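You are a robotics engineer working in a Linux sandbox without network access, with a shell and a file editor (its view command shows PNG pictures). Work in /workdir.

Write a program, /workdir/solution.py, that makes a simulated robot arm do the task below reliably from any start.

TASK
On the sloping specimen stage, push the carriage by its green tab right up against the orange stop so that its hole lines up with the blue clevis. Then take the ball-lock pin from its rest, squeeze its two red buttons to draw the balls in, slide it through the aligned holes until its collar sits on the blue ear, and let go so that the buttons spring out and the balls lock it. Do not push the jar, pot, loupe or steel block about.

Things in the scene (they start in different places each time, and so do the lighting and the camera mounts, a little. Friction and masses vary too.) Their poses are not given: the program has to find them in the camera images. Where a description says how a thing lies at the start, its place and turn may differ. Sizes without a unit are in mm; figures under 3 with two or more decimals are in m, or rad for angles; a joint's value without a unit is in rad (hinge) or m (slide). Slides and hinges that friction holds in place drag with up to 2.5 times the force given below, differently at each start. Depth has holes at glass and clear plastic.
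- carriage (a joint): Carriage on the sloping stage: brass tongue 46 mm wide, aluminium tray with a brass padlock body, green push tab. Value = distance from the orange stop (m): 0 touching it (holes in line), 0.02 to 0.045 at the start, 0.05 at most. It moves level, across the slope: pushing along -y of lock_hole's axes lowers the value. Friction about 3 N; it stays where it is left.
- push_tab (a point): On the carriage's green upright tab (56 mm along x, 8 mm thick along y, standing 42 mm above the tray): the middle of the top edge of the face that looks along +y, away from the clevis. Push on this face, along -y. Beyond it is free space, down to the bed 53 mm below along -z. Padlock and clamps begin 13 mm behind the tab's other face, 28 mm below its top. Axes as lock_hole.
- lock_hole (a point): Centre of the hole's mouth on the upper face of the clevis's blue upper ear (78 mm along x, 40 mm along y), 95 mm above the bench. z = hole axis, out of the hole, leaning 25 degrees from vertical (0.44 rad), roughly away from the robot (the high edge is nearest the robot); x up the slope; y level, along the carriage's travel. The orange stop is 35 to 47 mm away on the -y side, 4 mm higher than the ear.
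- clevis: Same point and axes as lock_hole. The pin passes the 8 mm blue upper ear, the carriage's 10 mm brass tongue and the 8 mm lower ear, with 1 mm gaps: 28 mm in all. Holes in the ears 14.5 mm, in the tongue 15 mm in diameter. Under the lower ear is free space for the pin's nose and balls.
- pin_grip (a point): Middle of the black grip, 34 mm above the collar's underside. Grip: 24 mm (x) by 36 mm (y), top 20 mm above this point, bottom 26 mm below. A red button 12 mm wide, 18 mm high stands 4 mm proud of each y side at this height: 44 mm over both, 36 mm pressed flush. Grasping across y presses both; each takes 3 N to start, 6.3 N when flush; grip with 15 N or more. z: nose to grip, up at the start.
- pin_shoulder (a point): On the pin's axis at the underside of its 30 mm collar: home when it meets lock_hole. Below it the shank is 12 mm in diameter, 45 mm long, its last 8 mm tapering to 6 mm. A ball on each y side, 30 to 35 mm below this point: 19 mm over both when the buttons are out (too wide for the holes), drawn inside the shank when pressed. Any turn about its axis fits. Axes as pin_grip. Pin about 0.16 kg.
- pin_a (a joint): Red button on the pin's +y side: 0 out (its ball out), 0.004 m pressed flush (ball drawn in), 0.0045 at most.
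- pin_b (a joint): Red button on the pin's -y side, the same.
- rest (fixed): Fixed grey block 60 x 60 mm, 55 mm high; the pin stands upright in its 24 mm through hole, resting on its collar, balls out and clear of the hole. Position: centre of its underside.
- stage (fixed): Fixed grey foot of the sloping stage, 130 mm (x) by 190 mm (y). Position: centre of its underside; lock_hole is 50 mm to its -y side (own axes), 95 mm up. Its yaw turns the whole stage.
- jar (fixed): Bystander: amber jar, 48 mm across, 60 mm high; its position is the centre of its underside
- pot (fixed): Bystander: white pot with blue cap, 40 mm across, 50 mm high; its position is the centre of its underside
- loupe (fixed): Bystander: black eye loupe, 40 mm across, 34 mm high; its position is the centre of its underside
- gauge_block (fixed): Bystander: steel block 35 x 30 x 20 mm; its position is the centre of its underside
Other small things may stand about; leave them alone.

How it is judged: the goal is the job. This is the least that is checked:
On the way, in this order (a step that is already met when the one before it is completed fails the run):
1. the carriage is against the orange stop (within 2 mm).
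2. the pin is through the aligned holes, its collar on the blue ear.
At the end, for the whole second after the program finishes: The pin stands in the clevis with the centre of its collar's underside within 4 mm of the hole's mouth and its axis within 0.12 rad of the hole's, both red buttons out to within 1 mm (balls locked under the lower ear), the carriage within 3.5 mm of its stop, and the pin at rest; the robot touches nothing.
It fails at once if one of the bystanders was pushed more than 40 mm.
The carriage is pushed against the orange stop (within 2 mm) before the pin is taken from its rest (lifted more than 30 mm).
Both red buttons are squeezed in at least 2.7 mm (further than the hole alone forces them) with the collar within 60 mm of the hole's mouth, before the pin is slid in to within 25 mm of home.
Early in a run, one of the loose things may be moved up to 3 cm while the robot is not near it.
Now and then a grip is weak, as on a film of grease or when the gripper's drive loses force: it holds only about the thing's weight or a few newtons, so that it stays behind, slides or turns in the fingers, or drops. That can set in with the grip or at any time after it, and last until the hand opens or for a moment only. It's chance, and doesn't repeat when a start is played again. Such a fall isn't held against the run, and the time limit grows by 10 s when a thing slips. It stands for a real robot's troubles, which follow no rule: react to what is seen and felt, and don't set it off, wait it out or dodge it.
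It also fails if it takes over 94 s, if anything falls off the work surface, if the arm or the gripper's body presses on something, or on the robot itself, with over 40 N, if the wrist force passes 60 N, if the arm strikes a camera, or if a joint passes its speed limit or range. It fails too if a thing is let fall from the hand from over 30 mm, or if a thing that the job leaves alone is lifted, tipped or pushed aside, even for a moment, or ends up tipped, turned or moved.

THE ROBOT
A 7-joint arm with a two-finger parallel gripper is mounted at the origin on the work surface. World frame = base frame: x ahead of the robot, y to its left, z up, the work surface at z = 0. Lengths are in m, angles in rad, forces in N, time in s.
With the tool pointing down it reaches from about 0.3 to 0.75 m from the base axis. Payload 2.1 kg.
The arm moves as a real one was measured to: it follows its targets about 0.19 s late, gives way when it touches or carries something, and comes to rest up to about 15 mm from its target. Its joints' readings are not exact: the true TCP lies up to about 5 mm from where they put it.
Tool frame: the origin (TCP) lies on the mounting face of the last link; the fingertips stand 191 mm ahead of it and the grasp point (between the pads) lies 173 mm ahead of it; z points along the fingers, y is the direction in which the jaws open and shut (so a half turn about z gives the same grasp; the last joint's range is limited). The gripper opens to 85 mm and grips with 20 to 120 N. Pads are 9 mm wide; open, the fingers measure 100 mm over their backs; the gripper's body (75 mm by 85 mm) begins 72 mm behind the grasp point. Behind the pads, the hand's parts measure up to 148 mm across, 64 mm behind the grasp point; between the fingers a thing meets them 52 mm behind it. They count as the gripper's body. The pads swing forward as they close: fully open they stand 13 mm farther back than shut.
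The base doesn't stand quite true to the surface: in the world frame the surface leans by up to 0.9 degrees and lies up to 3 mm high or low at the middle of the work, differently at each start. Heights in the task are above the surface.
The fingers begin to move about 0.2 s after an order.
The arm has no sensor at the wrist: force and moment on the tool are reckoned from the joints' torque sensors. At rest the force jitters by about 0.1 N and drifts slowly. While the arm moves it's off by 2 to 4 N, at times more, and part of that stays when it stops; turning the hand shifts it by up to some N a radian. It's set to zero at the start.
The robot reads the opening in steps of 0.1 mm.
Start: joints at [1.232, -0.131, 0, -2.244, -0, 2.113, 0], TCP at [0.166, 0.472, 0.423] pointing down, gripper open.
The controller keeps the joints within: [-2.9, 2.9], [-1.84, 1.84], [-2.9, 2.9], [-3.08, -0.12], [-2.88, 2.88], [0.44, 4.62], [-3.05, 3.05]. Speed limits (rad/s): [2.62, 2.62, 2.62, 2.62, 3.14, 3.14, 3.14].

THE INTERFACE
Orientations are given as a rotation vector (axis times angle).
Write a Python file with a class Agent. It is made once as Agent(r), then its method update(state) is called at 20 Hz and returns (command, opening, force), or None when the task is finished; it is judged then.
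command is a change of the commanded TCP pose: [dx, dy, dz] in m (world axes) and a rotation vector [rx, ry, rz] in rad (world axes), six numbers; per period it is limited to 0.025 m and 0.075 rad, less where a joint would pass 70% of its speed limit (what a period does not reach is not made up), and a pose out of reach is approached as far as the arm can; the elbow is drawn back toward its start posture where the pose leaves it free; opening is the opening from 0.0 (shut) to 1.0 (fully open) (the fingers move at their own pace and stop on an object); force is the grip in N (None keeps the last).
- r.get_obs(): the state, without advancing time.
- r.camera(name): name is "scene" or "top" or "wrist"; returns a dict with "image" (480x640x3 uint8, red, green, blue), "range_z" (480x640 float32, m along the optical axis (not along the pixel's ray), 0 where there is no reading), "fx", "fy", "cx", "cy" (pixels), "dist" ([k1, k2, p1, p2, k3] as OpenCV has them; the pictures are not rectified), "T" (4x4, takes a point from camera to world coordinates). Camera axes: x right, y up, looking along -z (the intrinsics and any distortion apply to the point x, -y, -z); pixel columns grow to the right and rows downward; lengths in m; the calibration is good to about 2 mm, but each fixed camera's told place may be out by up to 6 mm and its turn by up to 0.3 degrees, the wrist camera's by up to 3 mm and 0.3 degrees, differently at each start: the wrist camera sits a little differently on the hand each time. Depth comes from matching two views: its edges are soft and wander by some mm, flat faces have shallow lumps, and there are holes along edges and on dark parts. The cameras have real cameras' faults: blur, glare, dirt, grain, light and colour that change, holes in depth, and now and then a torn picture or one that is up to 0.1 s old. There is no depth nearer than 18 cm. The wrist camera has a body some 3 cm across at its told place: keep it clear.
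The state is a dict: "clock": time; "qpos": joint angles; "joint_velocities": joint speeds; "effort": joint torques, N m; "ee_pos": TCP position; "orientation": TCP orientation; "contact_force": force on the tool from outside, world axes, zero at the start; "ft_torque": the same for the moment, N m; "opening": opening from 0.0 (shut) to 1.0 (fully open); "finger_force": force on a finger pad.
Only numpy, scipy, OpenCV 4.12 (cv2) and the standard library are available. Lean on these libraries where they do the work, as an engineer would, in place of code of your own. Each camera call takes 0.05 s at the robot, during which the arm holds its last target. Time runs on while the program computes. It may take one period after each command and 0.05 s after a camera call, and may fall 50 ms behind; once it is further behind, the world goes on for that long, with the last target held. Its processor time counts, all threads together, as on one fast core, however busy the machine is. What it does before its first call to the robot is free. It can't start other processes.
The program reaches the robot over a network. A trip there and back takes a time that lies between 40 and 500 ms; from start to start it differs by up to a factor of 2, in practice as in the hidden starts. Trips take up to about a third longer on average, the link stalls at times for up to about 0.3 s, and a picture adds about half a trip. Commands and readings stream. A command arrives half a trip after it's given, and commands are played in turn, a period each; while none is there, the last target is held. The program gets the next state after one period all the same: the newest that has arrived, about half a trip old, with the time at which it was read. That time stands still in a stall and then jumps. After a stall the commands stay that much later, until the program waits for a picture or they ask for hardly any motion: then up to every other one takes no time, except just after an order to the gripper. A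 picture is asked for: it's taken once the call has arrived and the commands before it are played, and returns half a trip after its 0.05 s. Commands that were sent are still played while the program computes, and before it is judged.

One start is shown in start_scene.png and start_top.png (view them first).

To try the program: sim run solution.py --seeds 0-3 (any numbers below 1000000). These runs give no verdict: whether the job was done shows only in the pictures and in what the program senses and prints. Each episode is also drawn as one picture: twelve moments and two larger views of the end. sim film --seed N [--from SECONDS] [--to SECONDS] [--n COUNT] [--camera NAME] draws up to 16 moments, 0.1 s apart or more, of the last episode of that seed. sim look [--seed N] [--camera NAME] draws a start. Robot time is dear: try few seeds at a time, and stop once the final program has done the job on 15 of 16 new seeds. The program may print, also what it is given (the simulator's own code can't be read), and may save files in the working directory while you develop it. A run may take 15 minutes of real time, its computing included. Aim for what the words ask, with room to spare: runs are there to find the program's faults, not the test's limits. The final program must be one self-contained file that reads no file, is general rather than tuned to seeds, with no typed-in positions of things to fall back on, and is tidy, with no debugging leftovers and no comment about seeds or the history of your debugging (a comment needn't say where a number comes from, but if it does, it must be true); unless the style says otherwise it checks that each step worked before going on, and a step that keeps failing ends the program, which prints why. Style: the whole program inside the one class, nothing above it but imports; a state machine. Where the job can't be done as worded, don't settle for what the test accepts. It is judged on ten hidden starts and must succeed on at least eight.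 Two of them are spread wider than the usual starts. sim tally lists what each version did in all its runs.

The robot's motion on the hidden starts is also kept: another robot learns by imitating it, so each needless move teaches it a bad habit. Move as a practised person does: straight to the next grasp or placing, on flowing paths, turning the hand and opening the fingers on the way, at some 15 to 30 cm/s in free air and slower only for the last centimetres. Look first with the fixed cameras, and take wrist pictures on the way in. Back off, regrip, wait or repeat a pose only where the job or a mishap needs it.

View /workdir/start_scene.png

View /workdir/start_top.png

```bash
cd /workdir; ls -la; sim --help; nproc; python3 -V; python3 -c "import matplotlib; print(1)"
```

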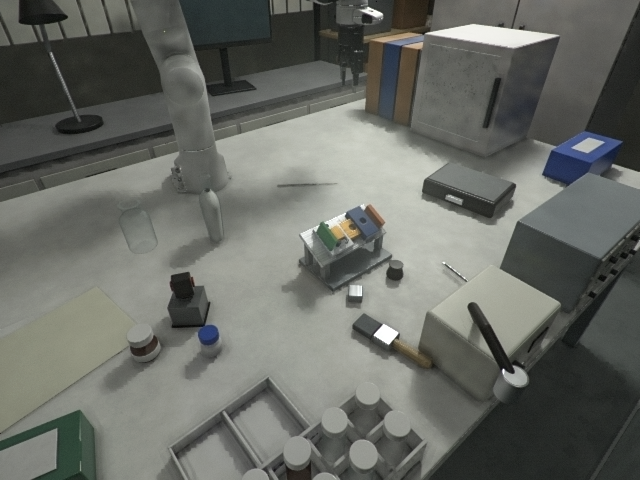

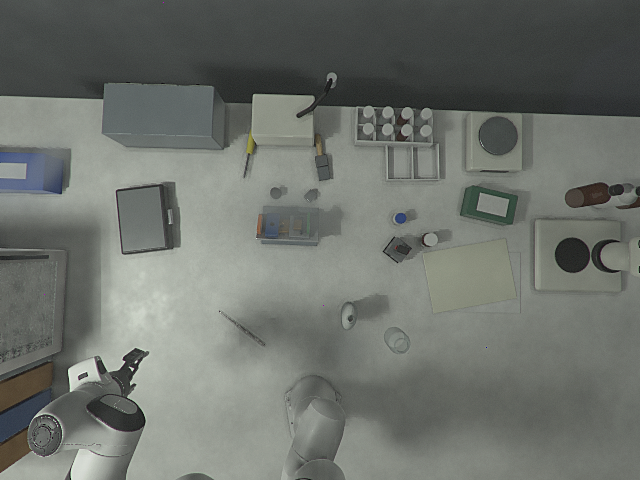

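```text
total 848
drwxr-xr-x  3 agent agent   4096 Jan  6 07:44 .
drwxr-xr-x 23 root  root    4096 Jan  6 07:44 ..
drwxr-xr-x  2 agent agent   4096 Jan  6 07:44 pics
-rw-r--r--  1 agent agent 417253 Jan  1  1970 start_scene.png
-rw-r--r--  1 agent agent 438190 Jan  1  1970 start_top.png
usage: sim [-h] {run,look,film,tally} ...

positional arguments:
  {run,look,film,tally}

options:
  -h, --help            show this help message and exit
4
Python 3.13.15
Traceback (most recent call last):
  File "<string>", line 1, in <module>
    import matplotlib; print(1)
    ^^^^^^^^^^^^^^^^^
ModuleNotFoundError: No module named 'matplotlib'
```

```bash
cd /workdir; for c in run look film tally; do sim $c --help; done; ls pics; sim tally
```

```text
usage: sim run [-h] [--seeds SEEDS] [--film] program

positional arguments:
  program

options:
  -h, --help     show this help message and exit
  --seeds SEEDS
  --film
usage: sim look [-h] [--seed SEED] [--camera CAMERA]

options:
  -h, --help       show this help message and exit
  --seed SEED
  --camera CAMERA
usage: sim film [-h] [--seed SEED] [--from START] [--to STOP] [--n N]
                [--camera CAMERA]

options:
  -h, --help       show this help message and exit
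  --seed SEED
  --from START
  --to STOP
  --n N
  --camera CAMERA
usage: sim tally [-h] [program]

positional arguments:
  program

options:
  -h, --help  show this help message and exit
no runs yet
```

```bash
cd /workdir; mkdir -p d; cat > probe0.py <<'E'
import numpy as np, pickle, time, os
class Agent:
    def __init__(s, r):
        s.r=r
    def update(s, st):
        out={'st':st}
        for n in ['top','scene','wrist']:
            out[n]=s.r.camera(n)
            print(n, s.r.get_obs()['clock'])
        k=len([f for f in os.listdir('/workdir/d') if f.startswith('p0')])
        pickle.dump(out,open('/workdir/d/p0_%d_%d.pk'%(k,os.getpid()),'wb'))
        print(st)
        for n in ['top','scene','wrist']:
            print(n,{k:v for k,v in out[n].items() if k not in('image','range_z')})
        return None
E
sim run probe0.py --seeds 0-5; ls d pics
```

```text
seed 0: ran (2.03 s)
  peaks (forces smoothed over 0.04 s; joint_speed as a share of its limit): {'wrist_N': 0.03, 'joint_speed': 0.0}
  printed:
    top 0.175
    scene 0.4417
    wrist 0.675
    {'clock': 0.0, 'qpos': array([ 1.23197899e+00, -1.29248605e-01,  4.04341352e-05, -2.24449401e+00,
           -5.38861934e-08,  2.11258115e+00,  3.98361031e-05]), 'joint_velocities': array([-0.00134405, -0.00038005, -0.00106054, -0.00032563,  0.00066884,
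            0.00197042,  0.00017872]), 'effort': array([ -0.09139623, -26.83988668,  -0.21876617,  23.39841377,
             0.68190227,   2.46520311,   0.05779487]), 'ee_pos': array([0.1661688 , 0.47158724, 0.42141746]), 'orientation': array([ 2.56291294,  1.81421418, -0.00340927]), 'contact_force': array([0., 0., 0.]), 'ft_torque': array([-0.00300625, -0.00194455, -0.00452188]), 'finger_force': 0.0, 'opening': 1.0004918032786885}
    top {'fx': 366.73, 'fy': 366.79, 'cx': 320.78, 'cy': 231.74, 'dist': array([-3.283e-02,  3.659e-02, -2.300e-04,  3.000e-05, -1.260e-02]), 'T': array([[-0.0073506 ,  0.99643535, -0.08403901,  0.48197845],
           [-0.9999536 , -0.00784777, -0.00558717, -0.0188271 ],
           [-0.00622677,  0.08399404,  0.9964468 ,  1.23740487],
           [ 0.        ,  0.        ,  0.        ,  1.        ]])}
    scene {'fx': 381.75, 'fy': 381.37, 'cx': 312.84, 'cy': 238.35, 'dist': array([0., 0., 0., 0., 0.]), 'T': array([[ 0.60232689, -0.50140745,  0.62112228,  1.08989688],
           [ 0.7981952 ,  0.36923757, -0.47597064, -0.40023495],
           [ 0.00931355,  0.78246673,  0.62262274,  0.62047599],
           [ 0.        ,  0.        ,  0.        ,  1.        ]])}
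    wrist {'fx': 432.76, 'fy': 437.5733333333333, 'cx': 319.5, 'cy': 239.5, 'dist': array([-0.07659,  0.06   ,  0.     ,  0.     ,  0.     ]), 'T': array([[-9.43509895e-01, -3.20281221e-01, -8.49059295e-02,
             1.27826461e-01],
           [ 3.31344340e-01, -9.11949205e-01, -2.41990860e-01,
             4.06868332e-01],
           [ 7.52333915e-05, -2.56453871e-01,  9.66556468e-01,
             4.02762527e-01],
           [ 0.00000000e+00,  0.00000000e+00,  0.00000000e+00,
             1.00000000e+00]])}
seed 1: ran (2.05 s)
  peaks (forces smoothed over 0.04 s; joint_speed as a share of its limit): {'wrist_N': 0.03, 'joint_speed': 0.0}
  printed:
    top 0.175
    scene 0.425
    wrist 0.6667
    {'clock': 0.0, 'qpos': array([ 1.23200456e+00, -1.29178470e-01,  4.67340264e-06, -2.24449707e+00,
            7.08759010e-06,  2.11264567e+00, -1.07449757e-05]), 'joint_velocities': array([-0.00120986,  0.00017682,  0.00164851,  0.00126119,  0.00074748,
            0.00112929,  0.00045356]), 'effort': array([ -0.32135697, -26.49697657,  -0.47748609,  23.50466854,
             0.68729185,   2.49469551,   0.05727962]), 'ee_pos': array([0.16617766, 0.47159726, 0.42138665]), 'orientation': array([ 2.56288247,  1.81426378, -0.00343018]), 'contact_force': array([0., 0., 0.]), 'ft_torque': array([ 0.00446224, -0.01020939,  0.00302055]), 'finger_force': 0.0, 'opening': 1.0004918032786885}
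    top {'fx': 366.73, 'fy': 366.79, 'cx': 320.78, 'cy': 231.74, 'dist': array([-3.283e-02,  3.659e-02, -2.300e-04,  3.000e-05, -1.260e-02]), 'T': array([[-2.01408152e-02,  9.96462094e-01, -8.15943792e-02,
             4.79763744e-01],
           [-9.99796009e-01, -2.01970567e-02,  1.36102736e-04,
             3.11018729e-03],
           [-1.51234509e-03,  8.15804759e-02,  9.96665610e-01,
             1.25696660e+00],
           [ 0.00000000e+00,  0.00000000e+00,  0.00000000e+00,
             1.00000000e+00]])}
    scene {'fx': 381.75, 'fy': 381.37, 'cx': 312.84, 'cy': 238.35, 'dist': array([0., 0., 0., 0., 0.]), 'T': array([[ 6.25773981e-01, -4.54152948e-01,  6.34154574e-01,
             1.09971704e+00],
           [ 7.80004327e-01,  3.64787365e-01, -5.08451992e-01,
            -4.15978895e-01],
           [-4.16604851e-04,  8.12819339e-01,  5.82515707e-01,
             5.76553328e-01],
           [ 0.00000000e+00,  0.00000000e+00,  0.00000000e+00,
             1.00000000e+00]])}
    wrist {'fx': 432.76, 'fy': 437.5733333333333, 'cx': 319.5, 'cy': 239.5, 'dist': array([-0.07659,  0.06   ,  0.     ,  0.     ,  0.     ]), 'T': array([[-9.43509867e-01, -3.20283612e-01, -8.48972242e-02,
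             1.27826250e-01],
           [ 3.31344421e-01, -9.11955831e-01, -2.41965776e-01,
             4.06877811e-01],
           [ 7.51539702e-05, -2.56427318e-01,  9.66563513e-01,
             4.02753634e-01],
           [ 0.00000000e+00,  0.00000000e+00,  0.00000000e+00,
             1.00000000e+00]])}
seed 2: ran (2.08 s)
  peaks (forces smoothed over 0.04 s; joint_speed as a share of its limit): {'wrist_N': 0.03, 'joint_speed': 0.0}
  printed:
    top 0.2417
    scene 0.4917
    wrist 0.725
    {'clock': 0.0, 'qpos': array([ 1.23203900e+00, -1.29235038e-01,  2.12818588e-05, -2.24450177e+00,
           -2.07201282e-05,  2.11266963e+00,  6.18030576e-06]), 'joint_velocities': array([ 8.91512650e-04,  4.26300074e-04,  6.87933114e-04, -1.09383339e-03,
            7.31319849e-04,  1.74746214e-04,  6.57720844e-05]), 'effort': array([ -0.0354132 , -26.91606817,  -0.16042254,  23.37465837,
             0.68314154,   2.45916637,   0.05240505]), 'ee_pos': array([0.16615351, 0.47160202, 0.42141488]), 'orientation': array([ 2.56285712,  1.81433886, -0.00330942]), 'contact_force': array([0., 0., 0.]), 'ft_torque': array([ 0.0011238 ,  0.00586293, -0.00319317]), 'finger_force': 0.0, 'opening': 1.0004918032786885}
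    top {'fx': 366.73, 'fy': 366.79, 'cx': 320.78, 'cy': 231.74, 'dist': array([-3.283e-02,  3.659e-02, -2.300e-04,  3.000e-05, -1.260e-02]), 'T': array([[ 0.01452653,  0.99564329, -0.09210544,  0.47225417],
           [-0.99977171,  0.01590648,  0.01426589,  0.00591079],
           [ 0.01566881,  0.09187718,  0.99564706,  1.26046878],
           [ 0.        ,  0.        ,  0.        ,  1.        ]])}
    scene {'fx': 381.75, 'fy': 381.37, 'cx': 312.84, 'cy': 238.35, 'dist': array([0., 0., 0., 0., 0.]), 'T': array([[ 0.59172523, -0.4966013 ,  0.63501842,  1.10743793],
           [ 0.80609396,  0.37288983, -0.4595277 , -0.39518343],
           [-0.00858985,  0.78379865,  0.62095563,  0.60376362],
           [ 0.        ,  0.        ,  0.        ,  1.        ]])}
    wrist {'fx': 432.76, 'fy': 437.5733333333333, 'cx': 319.5, 'cy': 239.5, 'dist': array([-0.07659,  0.06   ,  0.     ,  0.     ,  0.     ]), 'T': array([[-9.43509976e-01, -3.20280468e-01, -8.49078803e-02,
             1.27821235e-01],
           [ 3.31344112e-01, -9.11947870e-01, -2.41996203e-01,
             4.06869529e-01],
           [ 7.50964956e-05, -2.56459558e-01,  9.66554959e-01,
             4.02769328e-01],
           [ 0.00000000e+00,  0.00000000e+00,  0.00000000e+00,
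             1.00000000e+00]])}
seed 3: ran (2.0 s)
  peaks (forces smoothed over 0.04 s; joint_speed as a share of its limit): {'wrist_N': 0.05, 'joint_speed': 0.0}
  printed:
    top 0.175
    scene 0.4083
    wrist 0.6417
    {'clock': 0.0, 'qpos': array([ 1.23201401e+00, -1.29232669e-01, -1.94556558e-05, -2.24450090e+00,
            4.14342481e-05,  2.11263491e+00,  1.44543039e-05]), 'joint_velocities': array([ 1.27842192e-04,  8.11689651e-04, -6.19317048e-05, -6.89820165e-04,
            9.37895565e-05, -7.94711721e-04, -1.98083905e-04]), 'effort': array([  0.32757264, -26.86827322,   0.2444964 ,  23.38229579,
             0.69070956,   2.46502976,   0.05818378]), 'ee_pos': array([0.16618097, 0.47158884, 0.42141105]), 'orientation': array([ 2.5629749 ,  1.81421876, -0.00340896]), 'contact_force': array([0., 0., 0.]), 'ft_torque': array([-0.00296981, -0.00412857, -0.00631331]), 'finger_force': 0.0, 'opening': 1.0004918032786885}
    top {'fx': 366.73, 'fy': 366.79, 'cx': 320.78, 'cy': 231.74, 'dist': array([-3.283e-02,  3.659e-02, -2.300e-04,  3.000e-05, -1.260e-02]), 'T': array([[ 0.02355302,  0.99697583, -0.07405709,  0.46984875],
           [-0.99964242,  0.0225483 , -0.01437397, -0.00320756],
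           [-0.01266064,  0.07436916,  0.99715041,  1.25838275],
           [ 0.        ,  0.        ,  0.        ,  1.        ]])}
    scene {'fx': 381.75, 'fy': 381.37, 'cx': 312.84, 'cy': 238.35, 'dist': array([0., 0., 0., 0., 0.]), 'T': array([[ 0.59897386, -0.5069986 ,  0.61982476,  1.09918358],
           [ 0.80073722,  0.37236914, -0.46921331, -0.40695699],
           [ 0.00708688,  0.77736327,  0.62901203,  0.61213765],
           [ 0.        ,  0.        ,  0.        ,  1.        ]])}
    wrist {'fx': 432.76, 'fy': 437.5733333333333, 'cx': 319.5, 'cy': 239.5, 'dist': array([-0.07659,  0.06   ,  0.     ,  0.     ,  0.     ]), 'T': array([[-9.43504809e-01, -3.20295484e-01, -8.49086430e-02,
             1.27831764e-01],
           [ 3.31358822e-01, -9.11943667e-01, -2.41991898e-01,
             4.06867455e-01],
           [ 7.70129032e-05, -2.56455748e-01,  9.66555970e-01,
             4.02765231e-01],
           [ 0.00000000e+00,  0.00000000e+00,  0.00000000e+00,
             1.00000000e+00]])}
seed 4: ran (1.92 s)
  peaks (forces smoothed over 0.04 s; joint_speed as a share of its limit): {'wrist_N': 0.04, 'joint_speed': 0.0}
  printed:
    top 0.1667
    scene 0.3583
    wrist 0.5667
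    {'clock': 0.0, 'qpos': array([ 1.23201056e+00, -1.29175428e-01,  1.38779157e-05, -2.24445534e+00,
            1.24244572e-05,  2.11263011e+00, -4.09298472e-05]), 'joint_velocities': array([-0.00041471, -0.00052258, -0.00058453,  0.00045151,  0.00051639,
           -0.00013535, -0.00031971]), 'effort': array([ -0.21491463, -26.49301695,  -0.36599587,  23.50451102,
             0.6840439 ,   2.50080204,   0.05049133]), 'ee_pos': array([0.16617299, 0.47160785, 0.42140292]), 'orientation': array([ 2.56285706,  1.81432765, -0.00340365]), 'contact_force': array([0., 0., 0.]), 'ft_torque': array([ 0.01172645, -0.00842242,  0.01259286]), 'finger_force': 0.0, 'opening': 1.0004918032786885}
    top {'fx': 366.73, 'fy': 366.79, 'cx': 320.78, 'cy': 231.74, 'dist': array([-3.283e-02,  3.659e-02, -2.300e-04,  3.000e-05, -1.260e-02]), 'T': array([[ 0.01190246,  0.99600625, -0.08848664,  0.47632807],
           [-0.99985418,  0.01077117, -0.0132514 , -0.00768739],
           [-0.01224537,  0.08863146,  0.99598921,  1.26315496],
           [ 0.        ,  0.        ,  0.        ,  1.        ]])}
    scene {'fx': 381.75, 'fy': 381.37, 'cx': 312.84, 'cy': 238.35, 'dist': array([0., 0., 0., 0., 0.]), 'T': array([[ 0.59040161, -0.47092396,  0.65548193,  1.11119565],
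           [ 0.80693253,  0.36141743, -0.46715878, -0.37763111],
           [-0.01690633,  0.80474099,  0.5933853 ,  0.60717779],
           [ 0.        ,  0.        ,  0.        ,  1.        ]])}
    wrist {'fx': 432.76, 'fy': 437.5733333333333, 'cx': 319.5, 'cy': 239.5, 'dist': array([-0.07659,  0.06   ,  0.     ,  0.     ,  0.     ]), 'T': array([[-9.43509924e-01, -3.20283537e-01, -8.48968759e-02,
             1.27825257e-01],
           [ 3.31344259e-01, -9.11956128e-01, -2.41964878e-01,
             4.06877810e-01],
           [ 7.51406810e-05, -2.56426356e-01,  9.66563768e-01,
             4.02753502e-01],
           [ 0.00000000e+00,  0.00000000e+00,  0.00000000e+00,
             1.00000000e+00]])}
seed 5: ran (2.18 s)
  peaks (forces smoothed over 0.04 s; joint_speed as a share of its limit): {'wrist_N': 0.04, 'joint_speed': 0.0}
  printed:
    top 0.1167
    scene 0.5417
    wrist 0.8
    {'clock': 0.0, 'qpos': array([ 1.23201622e+00, -1.29267091e-01,  7.39648850e-06, -2.24454594e+00,
            1.71346061e-05,  2.11260146e+00, -4.87125032e-05]), 'joint_velocities': array([-5.75291382e-04, -1.12749764e-03,  4.10841894e-04, -5.10812782e-05,
            4.11467946e-04, -1.55177195e-03, -1.09606303e-03]), 'effort': array([ -0.12460167, -26.95707638,  -0.25935673,  23.35598807,
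             0.67733844,   2.45504674,   0.06013877]), 'ee_pos': array([0.16616241, 0.4715771 , 0.42140466]), 'orientation': array([ 2.5628431 ,  1.81432659, -0.00344342]), 'contact_force': array([0., 0., 0.]), 'ft_torque': array([-0.00099102,  0.00265265,  0.00425222]), 'finger_force': 0.0, 'opening': 1.0004918032786885}
    top {'fx': 366.73, 'fy': 366.79, 'cx': 320.78, 'cy': 231.74, 'dist': array([-3.283e-02,  3.659e-02, -2.300e-04,  3.000e-05, -1.260e-02]), 'T': array([[-0.01618563,  0.99673357, -0.07912155,  0.47445087],
           [-0.99985841, -0.01577049,  0.00586906, -0.00214706],
           [ 0.00460211,  0.07920534,  0.9968477 ,  1.24617602],
           [ 0.        ,  0.        ,  0.        ,  1.        ]])}
    scene {'fx': 381.75, 'fy': 381.37, 'cx': 312.84, 'cy': 238.35, 'dist': array([0., 0., 0., 0., 0.]), 'T': array([[ 0.60994331, -0.49222737,  0.62103251,  1.09622769],
           [ 0.7920305 ,  0.35332226, -0.49784643, -0.41502819],
           [ 0.02562903,  0.79553479,  0.60536564,  0.60081201],
           [ 0.        ,  0.        ,  0.        ,  1.        ]])}
    wrist {'fx': 432.76, 'fy': 437.5733333333333, 'cx': 319.5, 'cy': 239.5, 'dist': array([-0.07659,  0.06   ,  0.     ,  0.     ,  0.     ]), 'T': array([[-9.43509883e-01, -3.20280543e-01, -8.49086196e-02,
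             1.27823111e-01],
           [ 3.31344374e-01, -9.11947201e-01, -2.41998365e-01,
             4.06867883e-01],
           [ 7.51897354e-05, -2.56461842e-01,  9.66554353e-01,
             4.02769068e-01],
           [ 0.00000000e+00,  0.00000000e+00,  0.00000000e+00,
             1.00000000e+00]])}
6 run
d:
p0_0_905.pk
p0_1_901.pk
p0_2_903.pk
p0_3_902.pk
p0_4_1525.pk
p0_5_1528.pk

pics:
```

```bash
cd /workdir; cat > u.py <<'E'
import numpy as np, cv2, pickle, glob
from scipy.spatial.transform import Rotation as Ro
np.set_printoptions(precision=4,suppress=True,linewidth=160)
def cloud(c):
    K=np.array([[c['fx'],0,c['cx']],[0,c['fy'],c['cy']],[0,0,1]])
    uv=np.stack(np.meshgrid(np.arange(640.),np.arange(480.)),-1).reshape(-1,1,2)
    n=cv2.undistortPoints(uv,K,np.array(c['dist'])).reshape(480,640,2)
    z=c['range_z']
    p=np.stack([n[...,0]*z,-n[...,1]*z,-z],-1)
    return p@c['T'][:3,:3].T+c['T'][:3,3]
def proj(c,P):
    K=np.array([[c['fx'],0,c['cx']],[0,c['fy'],c['cy']],[0,0,1]])
    p=(np.atleast_2d(P)-c['T'][:3,3])@c['T'][:3,:3]*[1,-1,-1]
    return cv2.projectPoints(p,np.zeros(3),np.zeros(3),K,np.array(c['dist']))[0].reshape(-1,2)
def hmap(c,lo=-0.01,hi=0.15):
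    h=cloud(c)[...,2]
    im=cv2.applyColorMap(np.clip((h-lo)/(hi-lo)*255,0,255).astype(np.uint8),cv2.COLORMAP_TURBO)
    im[c['range_z']==0]=0
    return im
E
cat > v0.py <<'E'
from u import *
rows=[];rows2=[]
for f in sorted(glob.glob('d/p0*')):
    o=pickle.load(open(f,'rb'))
    c=o['top']; s=o['scene']
    rows.append(np.hstack([cv2.resize(x[130:330,190:490],None,fx=2,fy=2,interpolation=cv2.INTER_CUBIC) for x in (c['image'][...,::-1],hmap(c))]+[cv2.resize(x[170:370,120:420],None,fx=2,fy=2,interpolation=cv2.INTER_CUBIC) for x in (s['image'][...,::-1],hmap(s))]))
cv2.imwrite('a.png',np.vstack(rows[:3]));cv2.imwrite('b.png',np.vstack(rows[3:]))
cv2.imwrite('c.png',np.hstack([o['wrist']['image'][...,::-1],hmap(o['wrist'],0,.3)]))
st=o['st'];R=Ro.from_rotvec(st['orientation']).as_matrix()
print(R);print(R.T@o['wrist']['T'][:3,:3],R.T@(o['wrist']['T'][:3,3]-st['ee_pos']))
E
python3 v0.py
```

View /workdir/a.png

View /workdir/b.png

View /workdir/c.png

```text
[[ 0.3323  0.9432 -0.0009]
 [ 0.9432 -0.3323 -0.0025]
 [-0.0027 -0.     -1.    ]]
[[-0.001  -0.9659 -0.259 ]
 [-1.      0.001   0.0003]
 [-0.0001  0.259  -0.9659]] [-0.0737 -0.0147  0.0188]
```

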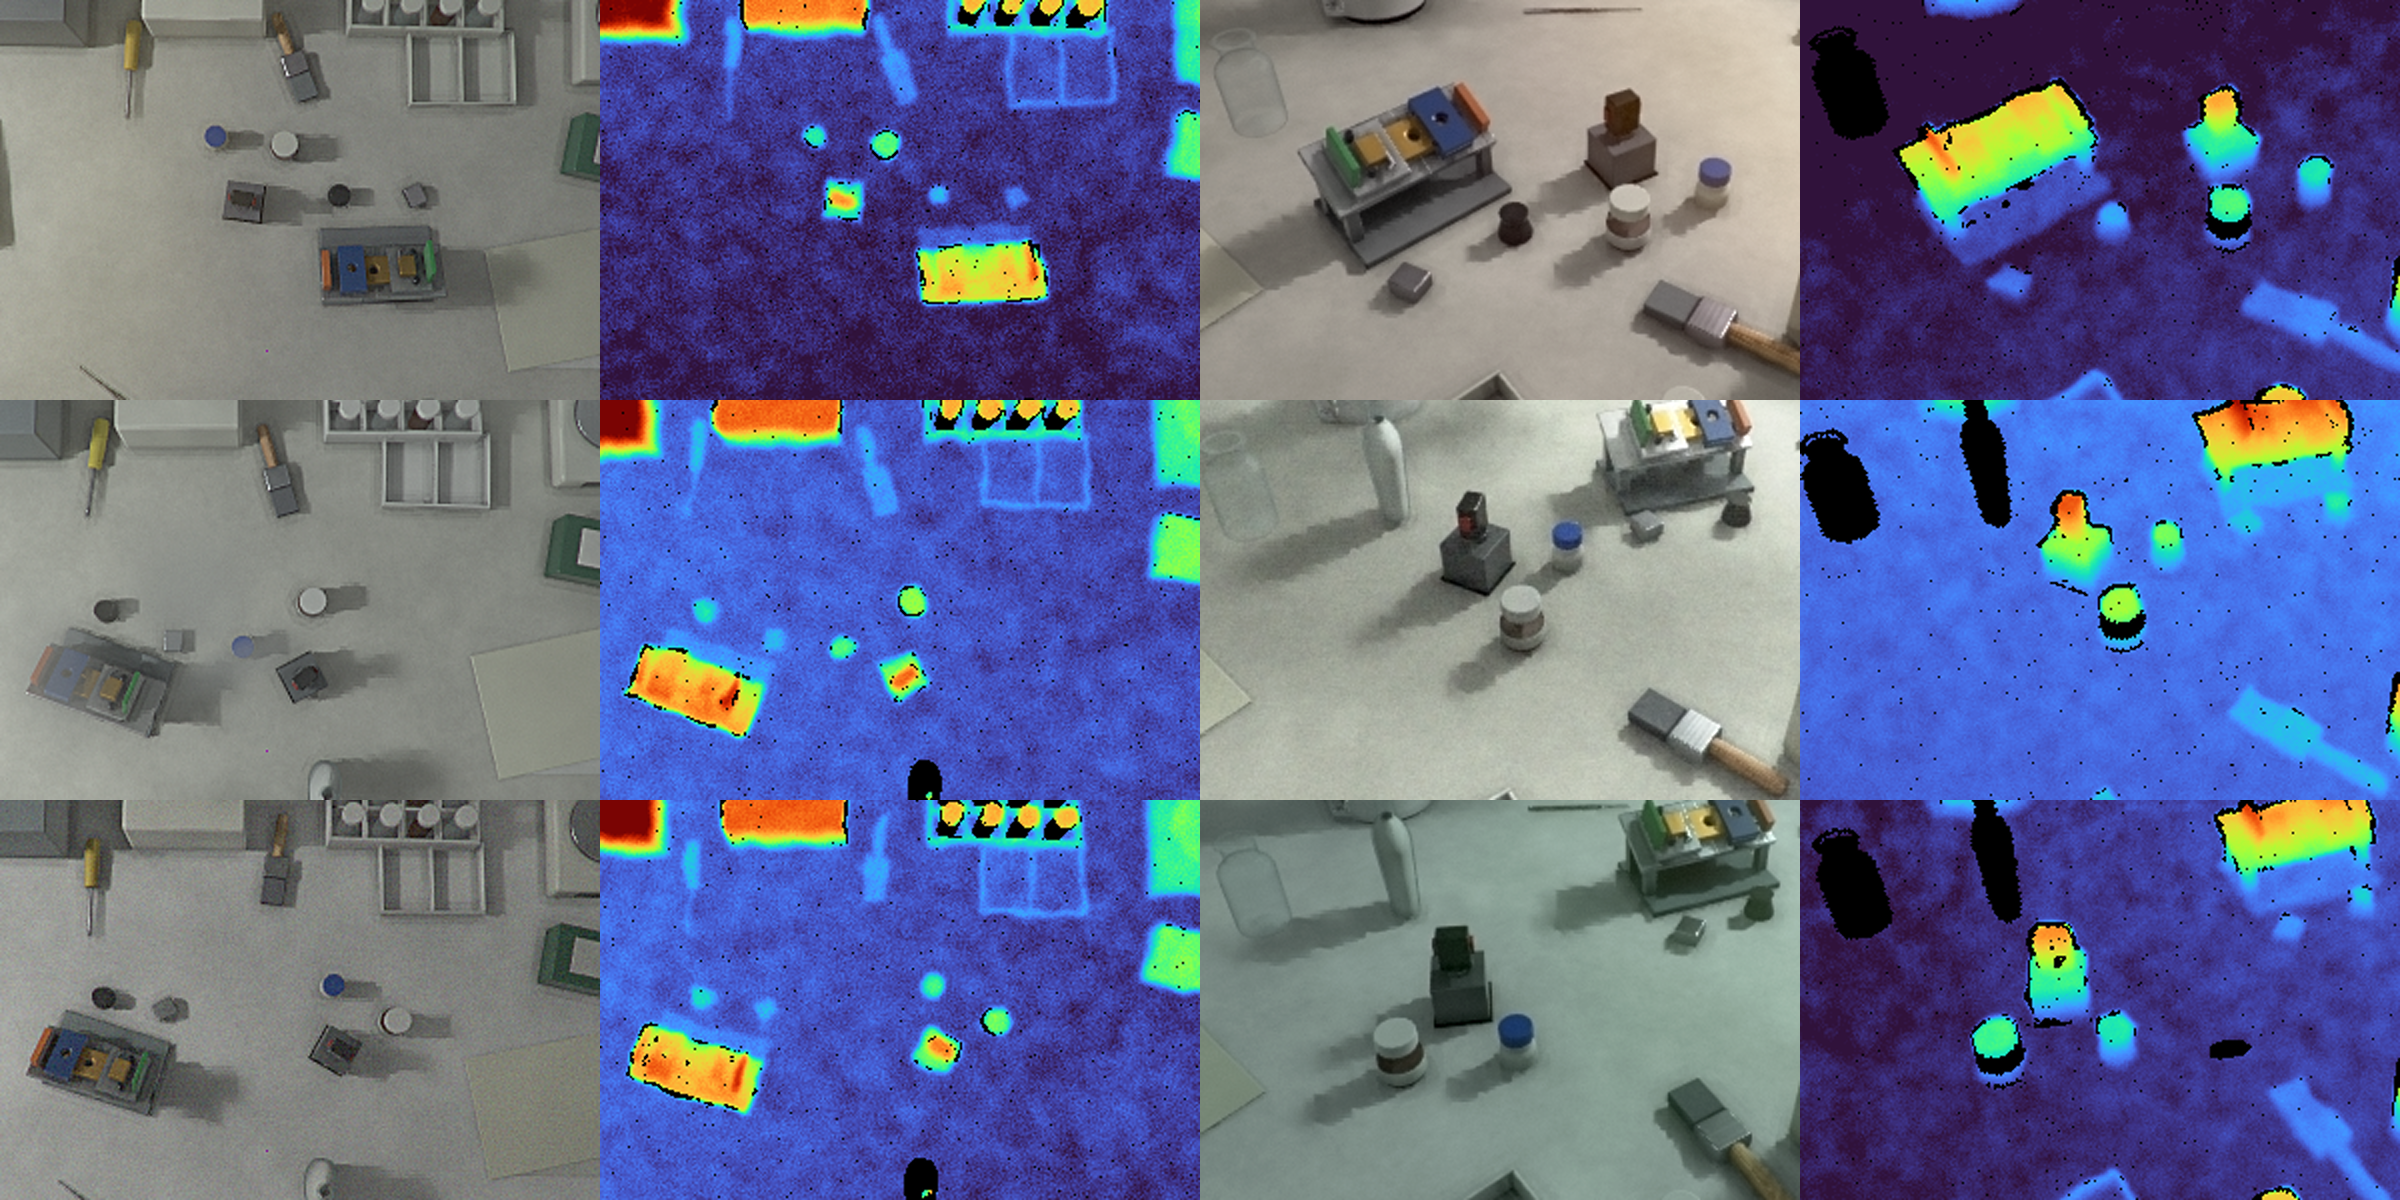

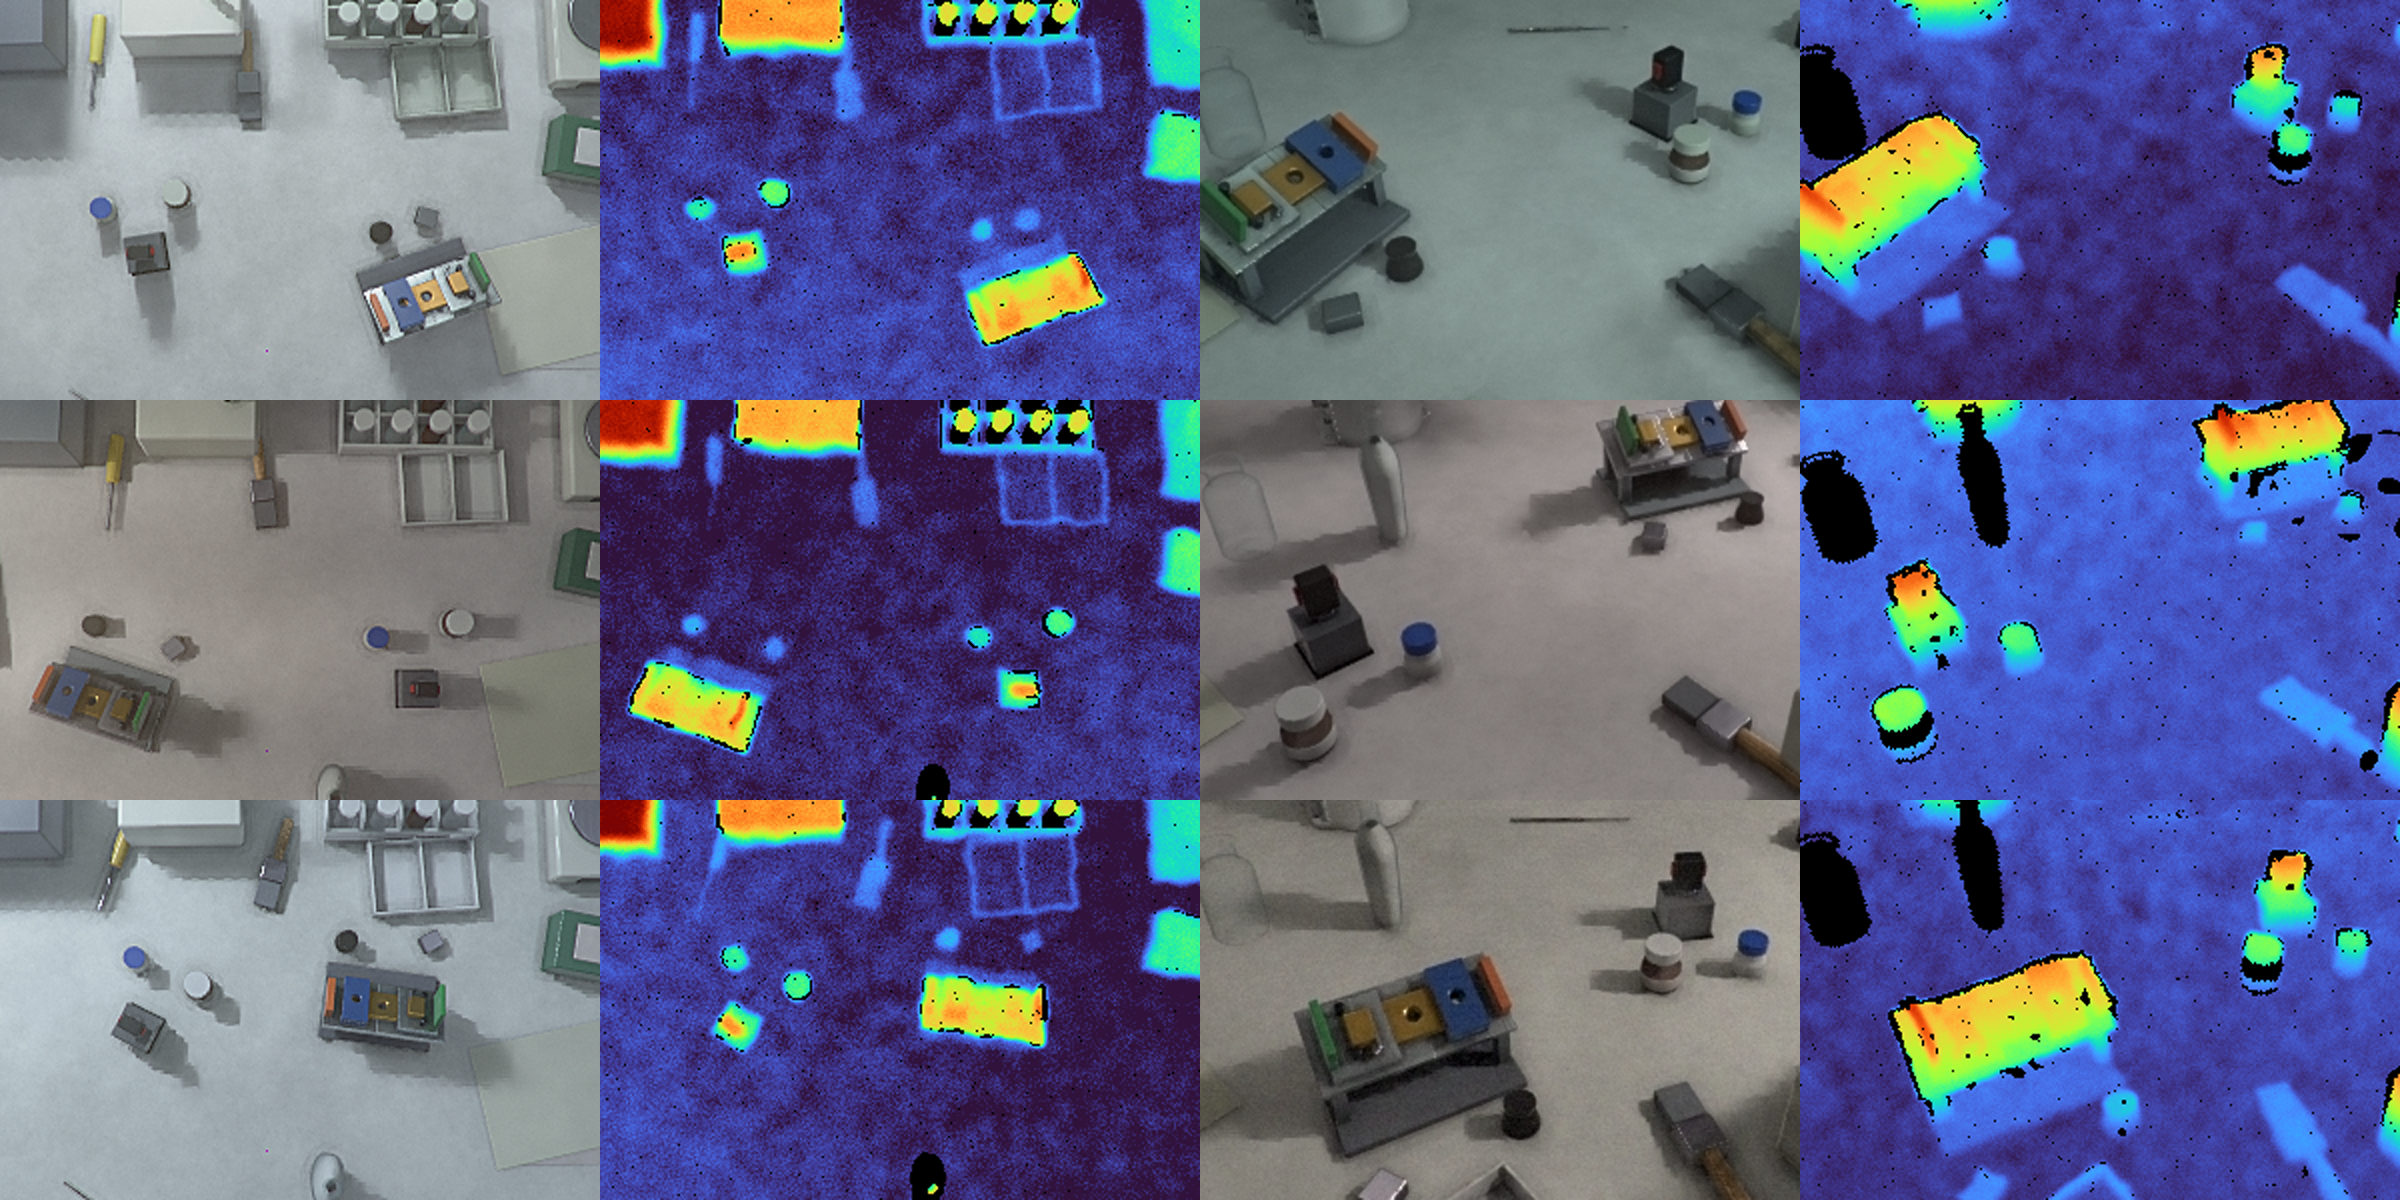

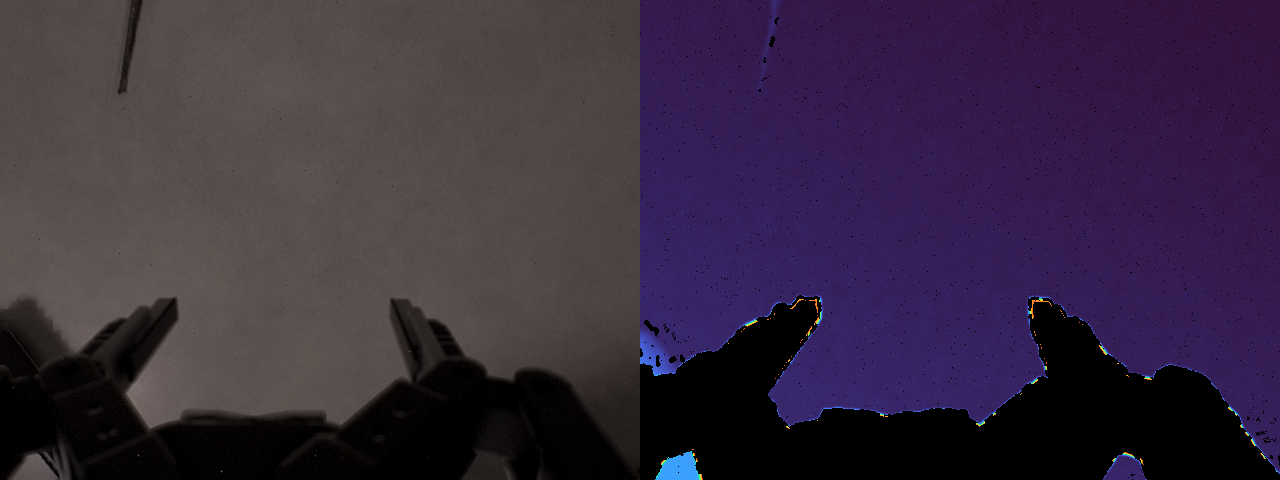

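```bash
cd /workdir; cat > v1.py <<'E'
from u import *
ims=[]
for f in sorted(glob.glob('d/p0*')):
    o=pickle.load(open(f,'rb'))
    for n in ['top','scene']:
        c=o[n];P=cloud(c)[c['range_z']>0]
        m=(P[:,0]>.25)&(P[:,0]<.8)&(abs(P[:,1])<.45)
        Q=P[m];k=abs(Q[:,2])<.025
        for t in (.01,.006,.005,.005):
            A=np.c_[Q[:,:2]-[.5,0],np.ones(len(Q))];w=np.linalg.lstsq(A[k],Q[k,2],rcond=None)[0];h=Q[:,2]-A@w;k=abs(h)<t
        print(n,w,h[k].std())
        if n=='top':
            H=np.zeros((275,450),np.float32);ij=((Q[:,:2]-[.25,-.45])/.002).astype(int)
            np.maximum.at(H,(ij[:,0],ij[:,1]),h);H=cv2.dilate(H,np.ones((2,2)))
            N,L,S,C=cv2.connectedComponentsWithStats((H>.045).astype(np.uint8))
            for i in range(1,N):
                if S[i,4]>100:
                    r=cv2.minAreaRect(np.argwhere(L==i).astype(np.float32))
                    print('   ',np.array(r[0])*.002+[.25,-.45],np.array(r[1])*.002,round(r[2]),H[L==i].max())
            ims.append(cv2.applyColorMap(np.clip(H/.15*255,0,255).astype(np.uint8),cv2.COLORMAP_TURBO)[::-1,::-1])
cv2.imwrite('a.png',np.vstack([np.hstack(ims[:3]),np.hstack(ims[3:])]))
E
python3 v1.py
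```

```text
top [ 0.0136  0.0005 -0.0046] 0.002407646441486313
    [ 0.4521 -0.1847] [0.0976 0.2075] 4 0.1271821
    [0.5666 0.0455] [0.0558 0.0565] 87 0.11257051
    [ 0.6616 -0.0218] [0.0411 0.0402] 63 0.06619696
    [0.672 0.098] [0.024 0.02 ] 90 0.05422359
scene [ 0.0181  0.0011 -0.0078] 0.0019823029508809226
top [0.0006 0.0097 0.0067] 0.002387714966731719
    [0.4481 0.2538] [0.2046 0.0969] 68 0.12918177
    [ 0.4645 -0.0779] [0.06   0.0605] 23 0.11210627
    [0.512 0.02 ] [0.028 0.024] 90 0.052402616
    [ 0.586 -0.092] [0.036 0.044] 90 0.06579105
scene [-0.0038  0.0105  0.0126] 0.0019035069777460078
top [0.0056 0.0111 0.0041] 0.0024202275466198163
    [0.4742 0.2576] [0.2057 0.0985] 73 0.128069
    [ 0.5084 -0.1359] [0.062 0.06 ] 61 0.11133056
    [ 0.559 -0.233] [0.038 0.038] 90 0.065407604
    [ 0.618 -0.129] [0.024  0.0269] 45 0.054784317
scene [ 0.0036  0.0152 -0.0016] 0.0019380319088306735
top [-0.014   0.0026 -0.0004] 0.0024517235784041165
    [ 0.4225 -0.2746] [0.0962 0.2157] 17 0.12600416
    [0.5016 0.1993] [0.0608 0.0612] 9 0.11290513
    [0.5749 0.2745] [0.0296 0.0238] 76 0.05311238
    [0.602 0.147] [0.042 0.04 ] 90 0.06571184
scene [-0.0117  0.0003 -0.0028] 0.0019810097247687118
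top [-0.0102 -0.0039 -0.0057] 0.002435041470548681
    [0.4134 0.2777] [0.2032 0.0974] 73 0.12770829
    [ 0.447 -0.253] [0.058 0.054] 90 0.11399643
    [ 0.5336 -0.1871] [0.0266 0.0228] 40 0.05315421
    [ 0.559 -0.318] [0.044 0.038] 90 0.06413077
scene [-0.0095 -0.0032  0.0064] 0.0019613614247474586
top [-0.0008  0.0123 -0.0038] 0.0024422270527818734
    [ 0.5591 -0.2086] [0.2075 0.0958] 81 0.1230179
    [0.536  0.1962] [0.0611 0.0567] 61 0.11018729
    [0.602 0.097] [0.038 0.04 ] 90 0.061566345
    [0.6492 0.2018] [0.0326 0.0313] 23 0.05516134
scene [-0.0011  0.0101  0.0015] 0.0019714097998530843
```

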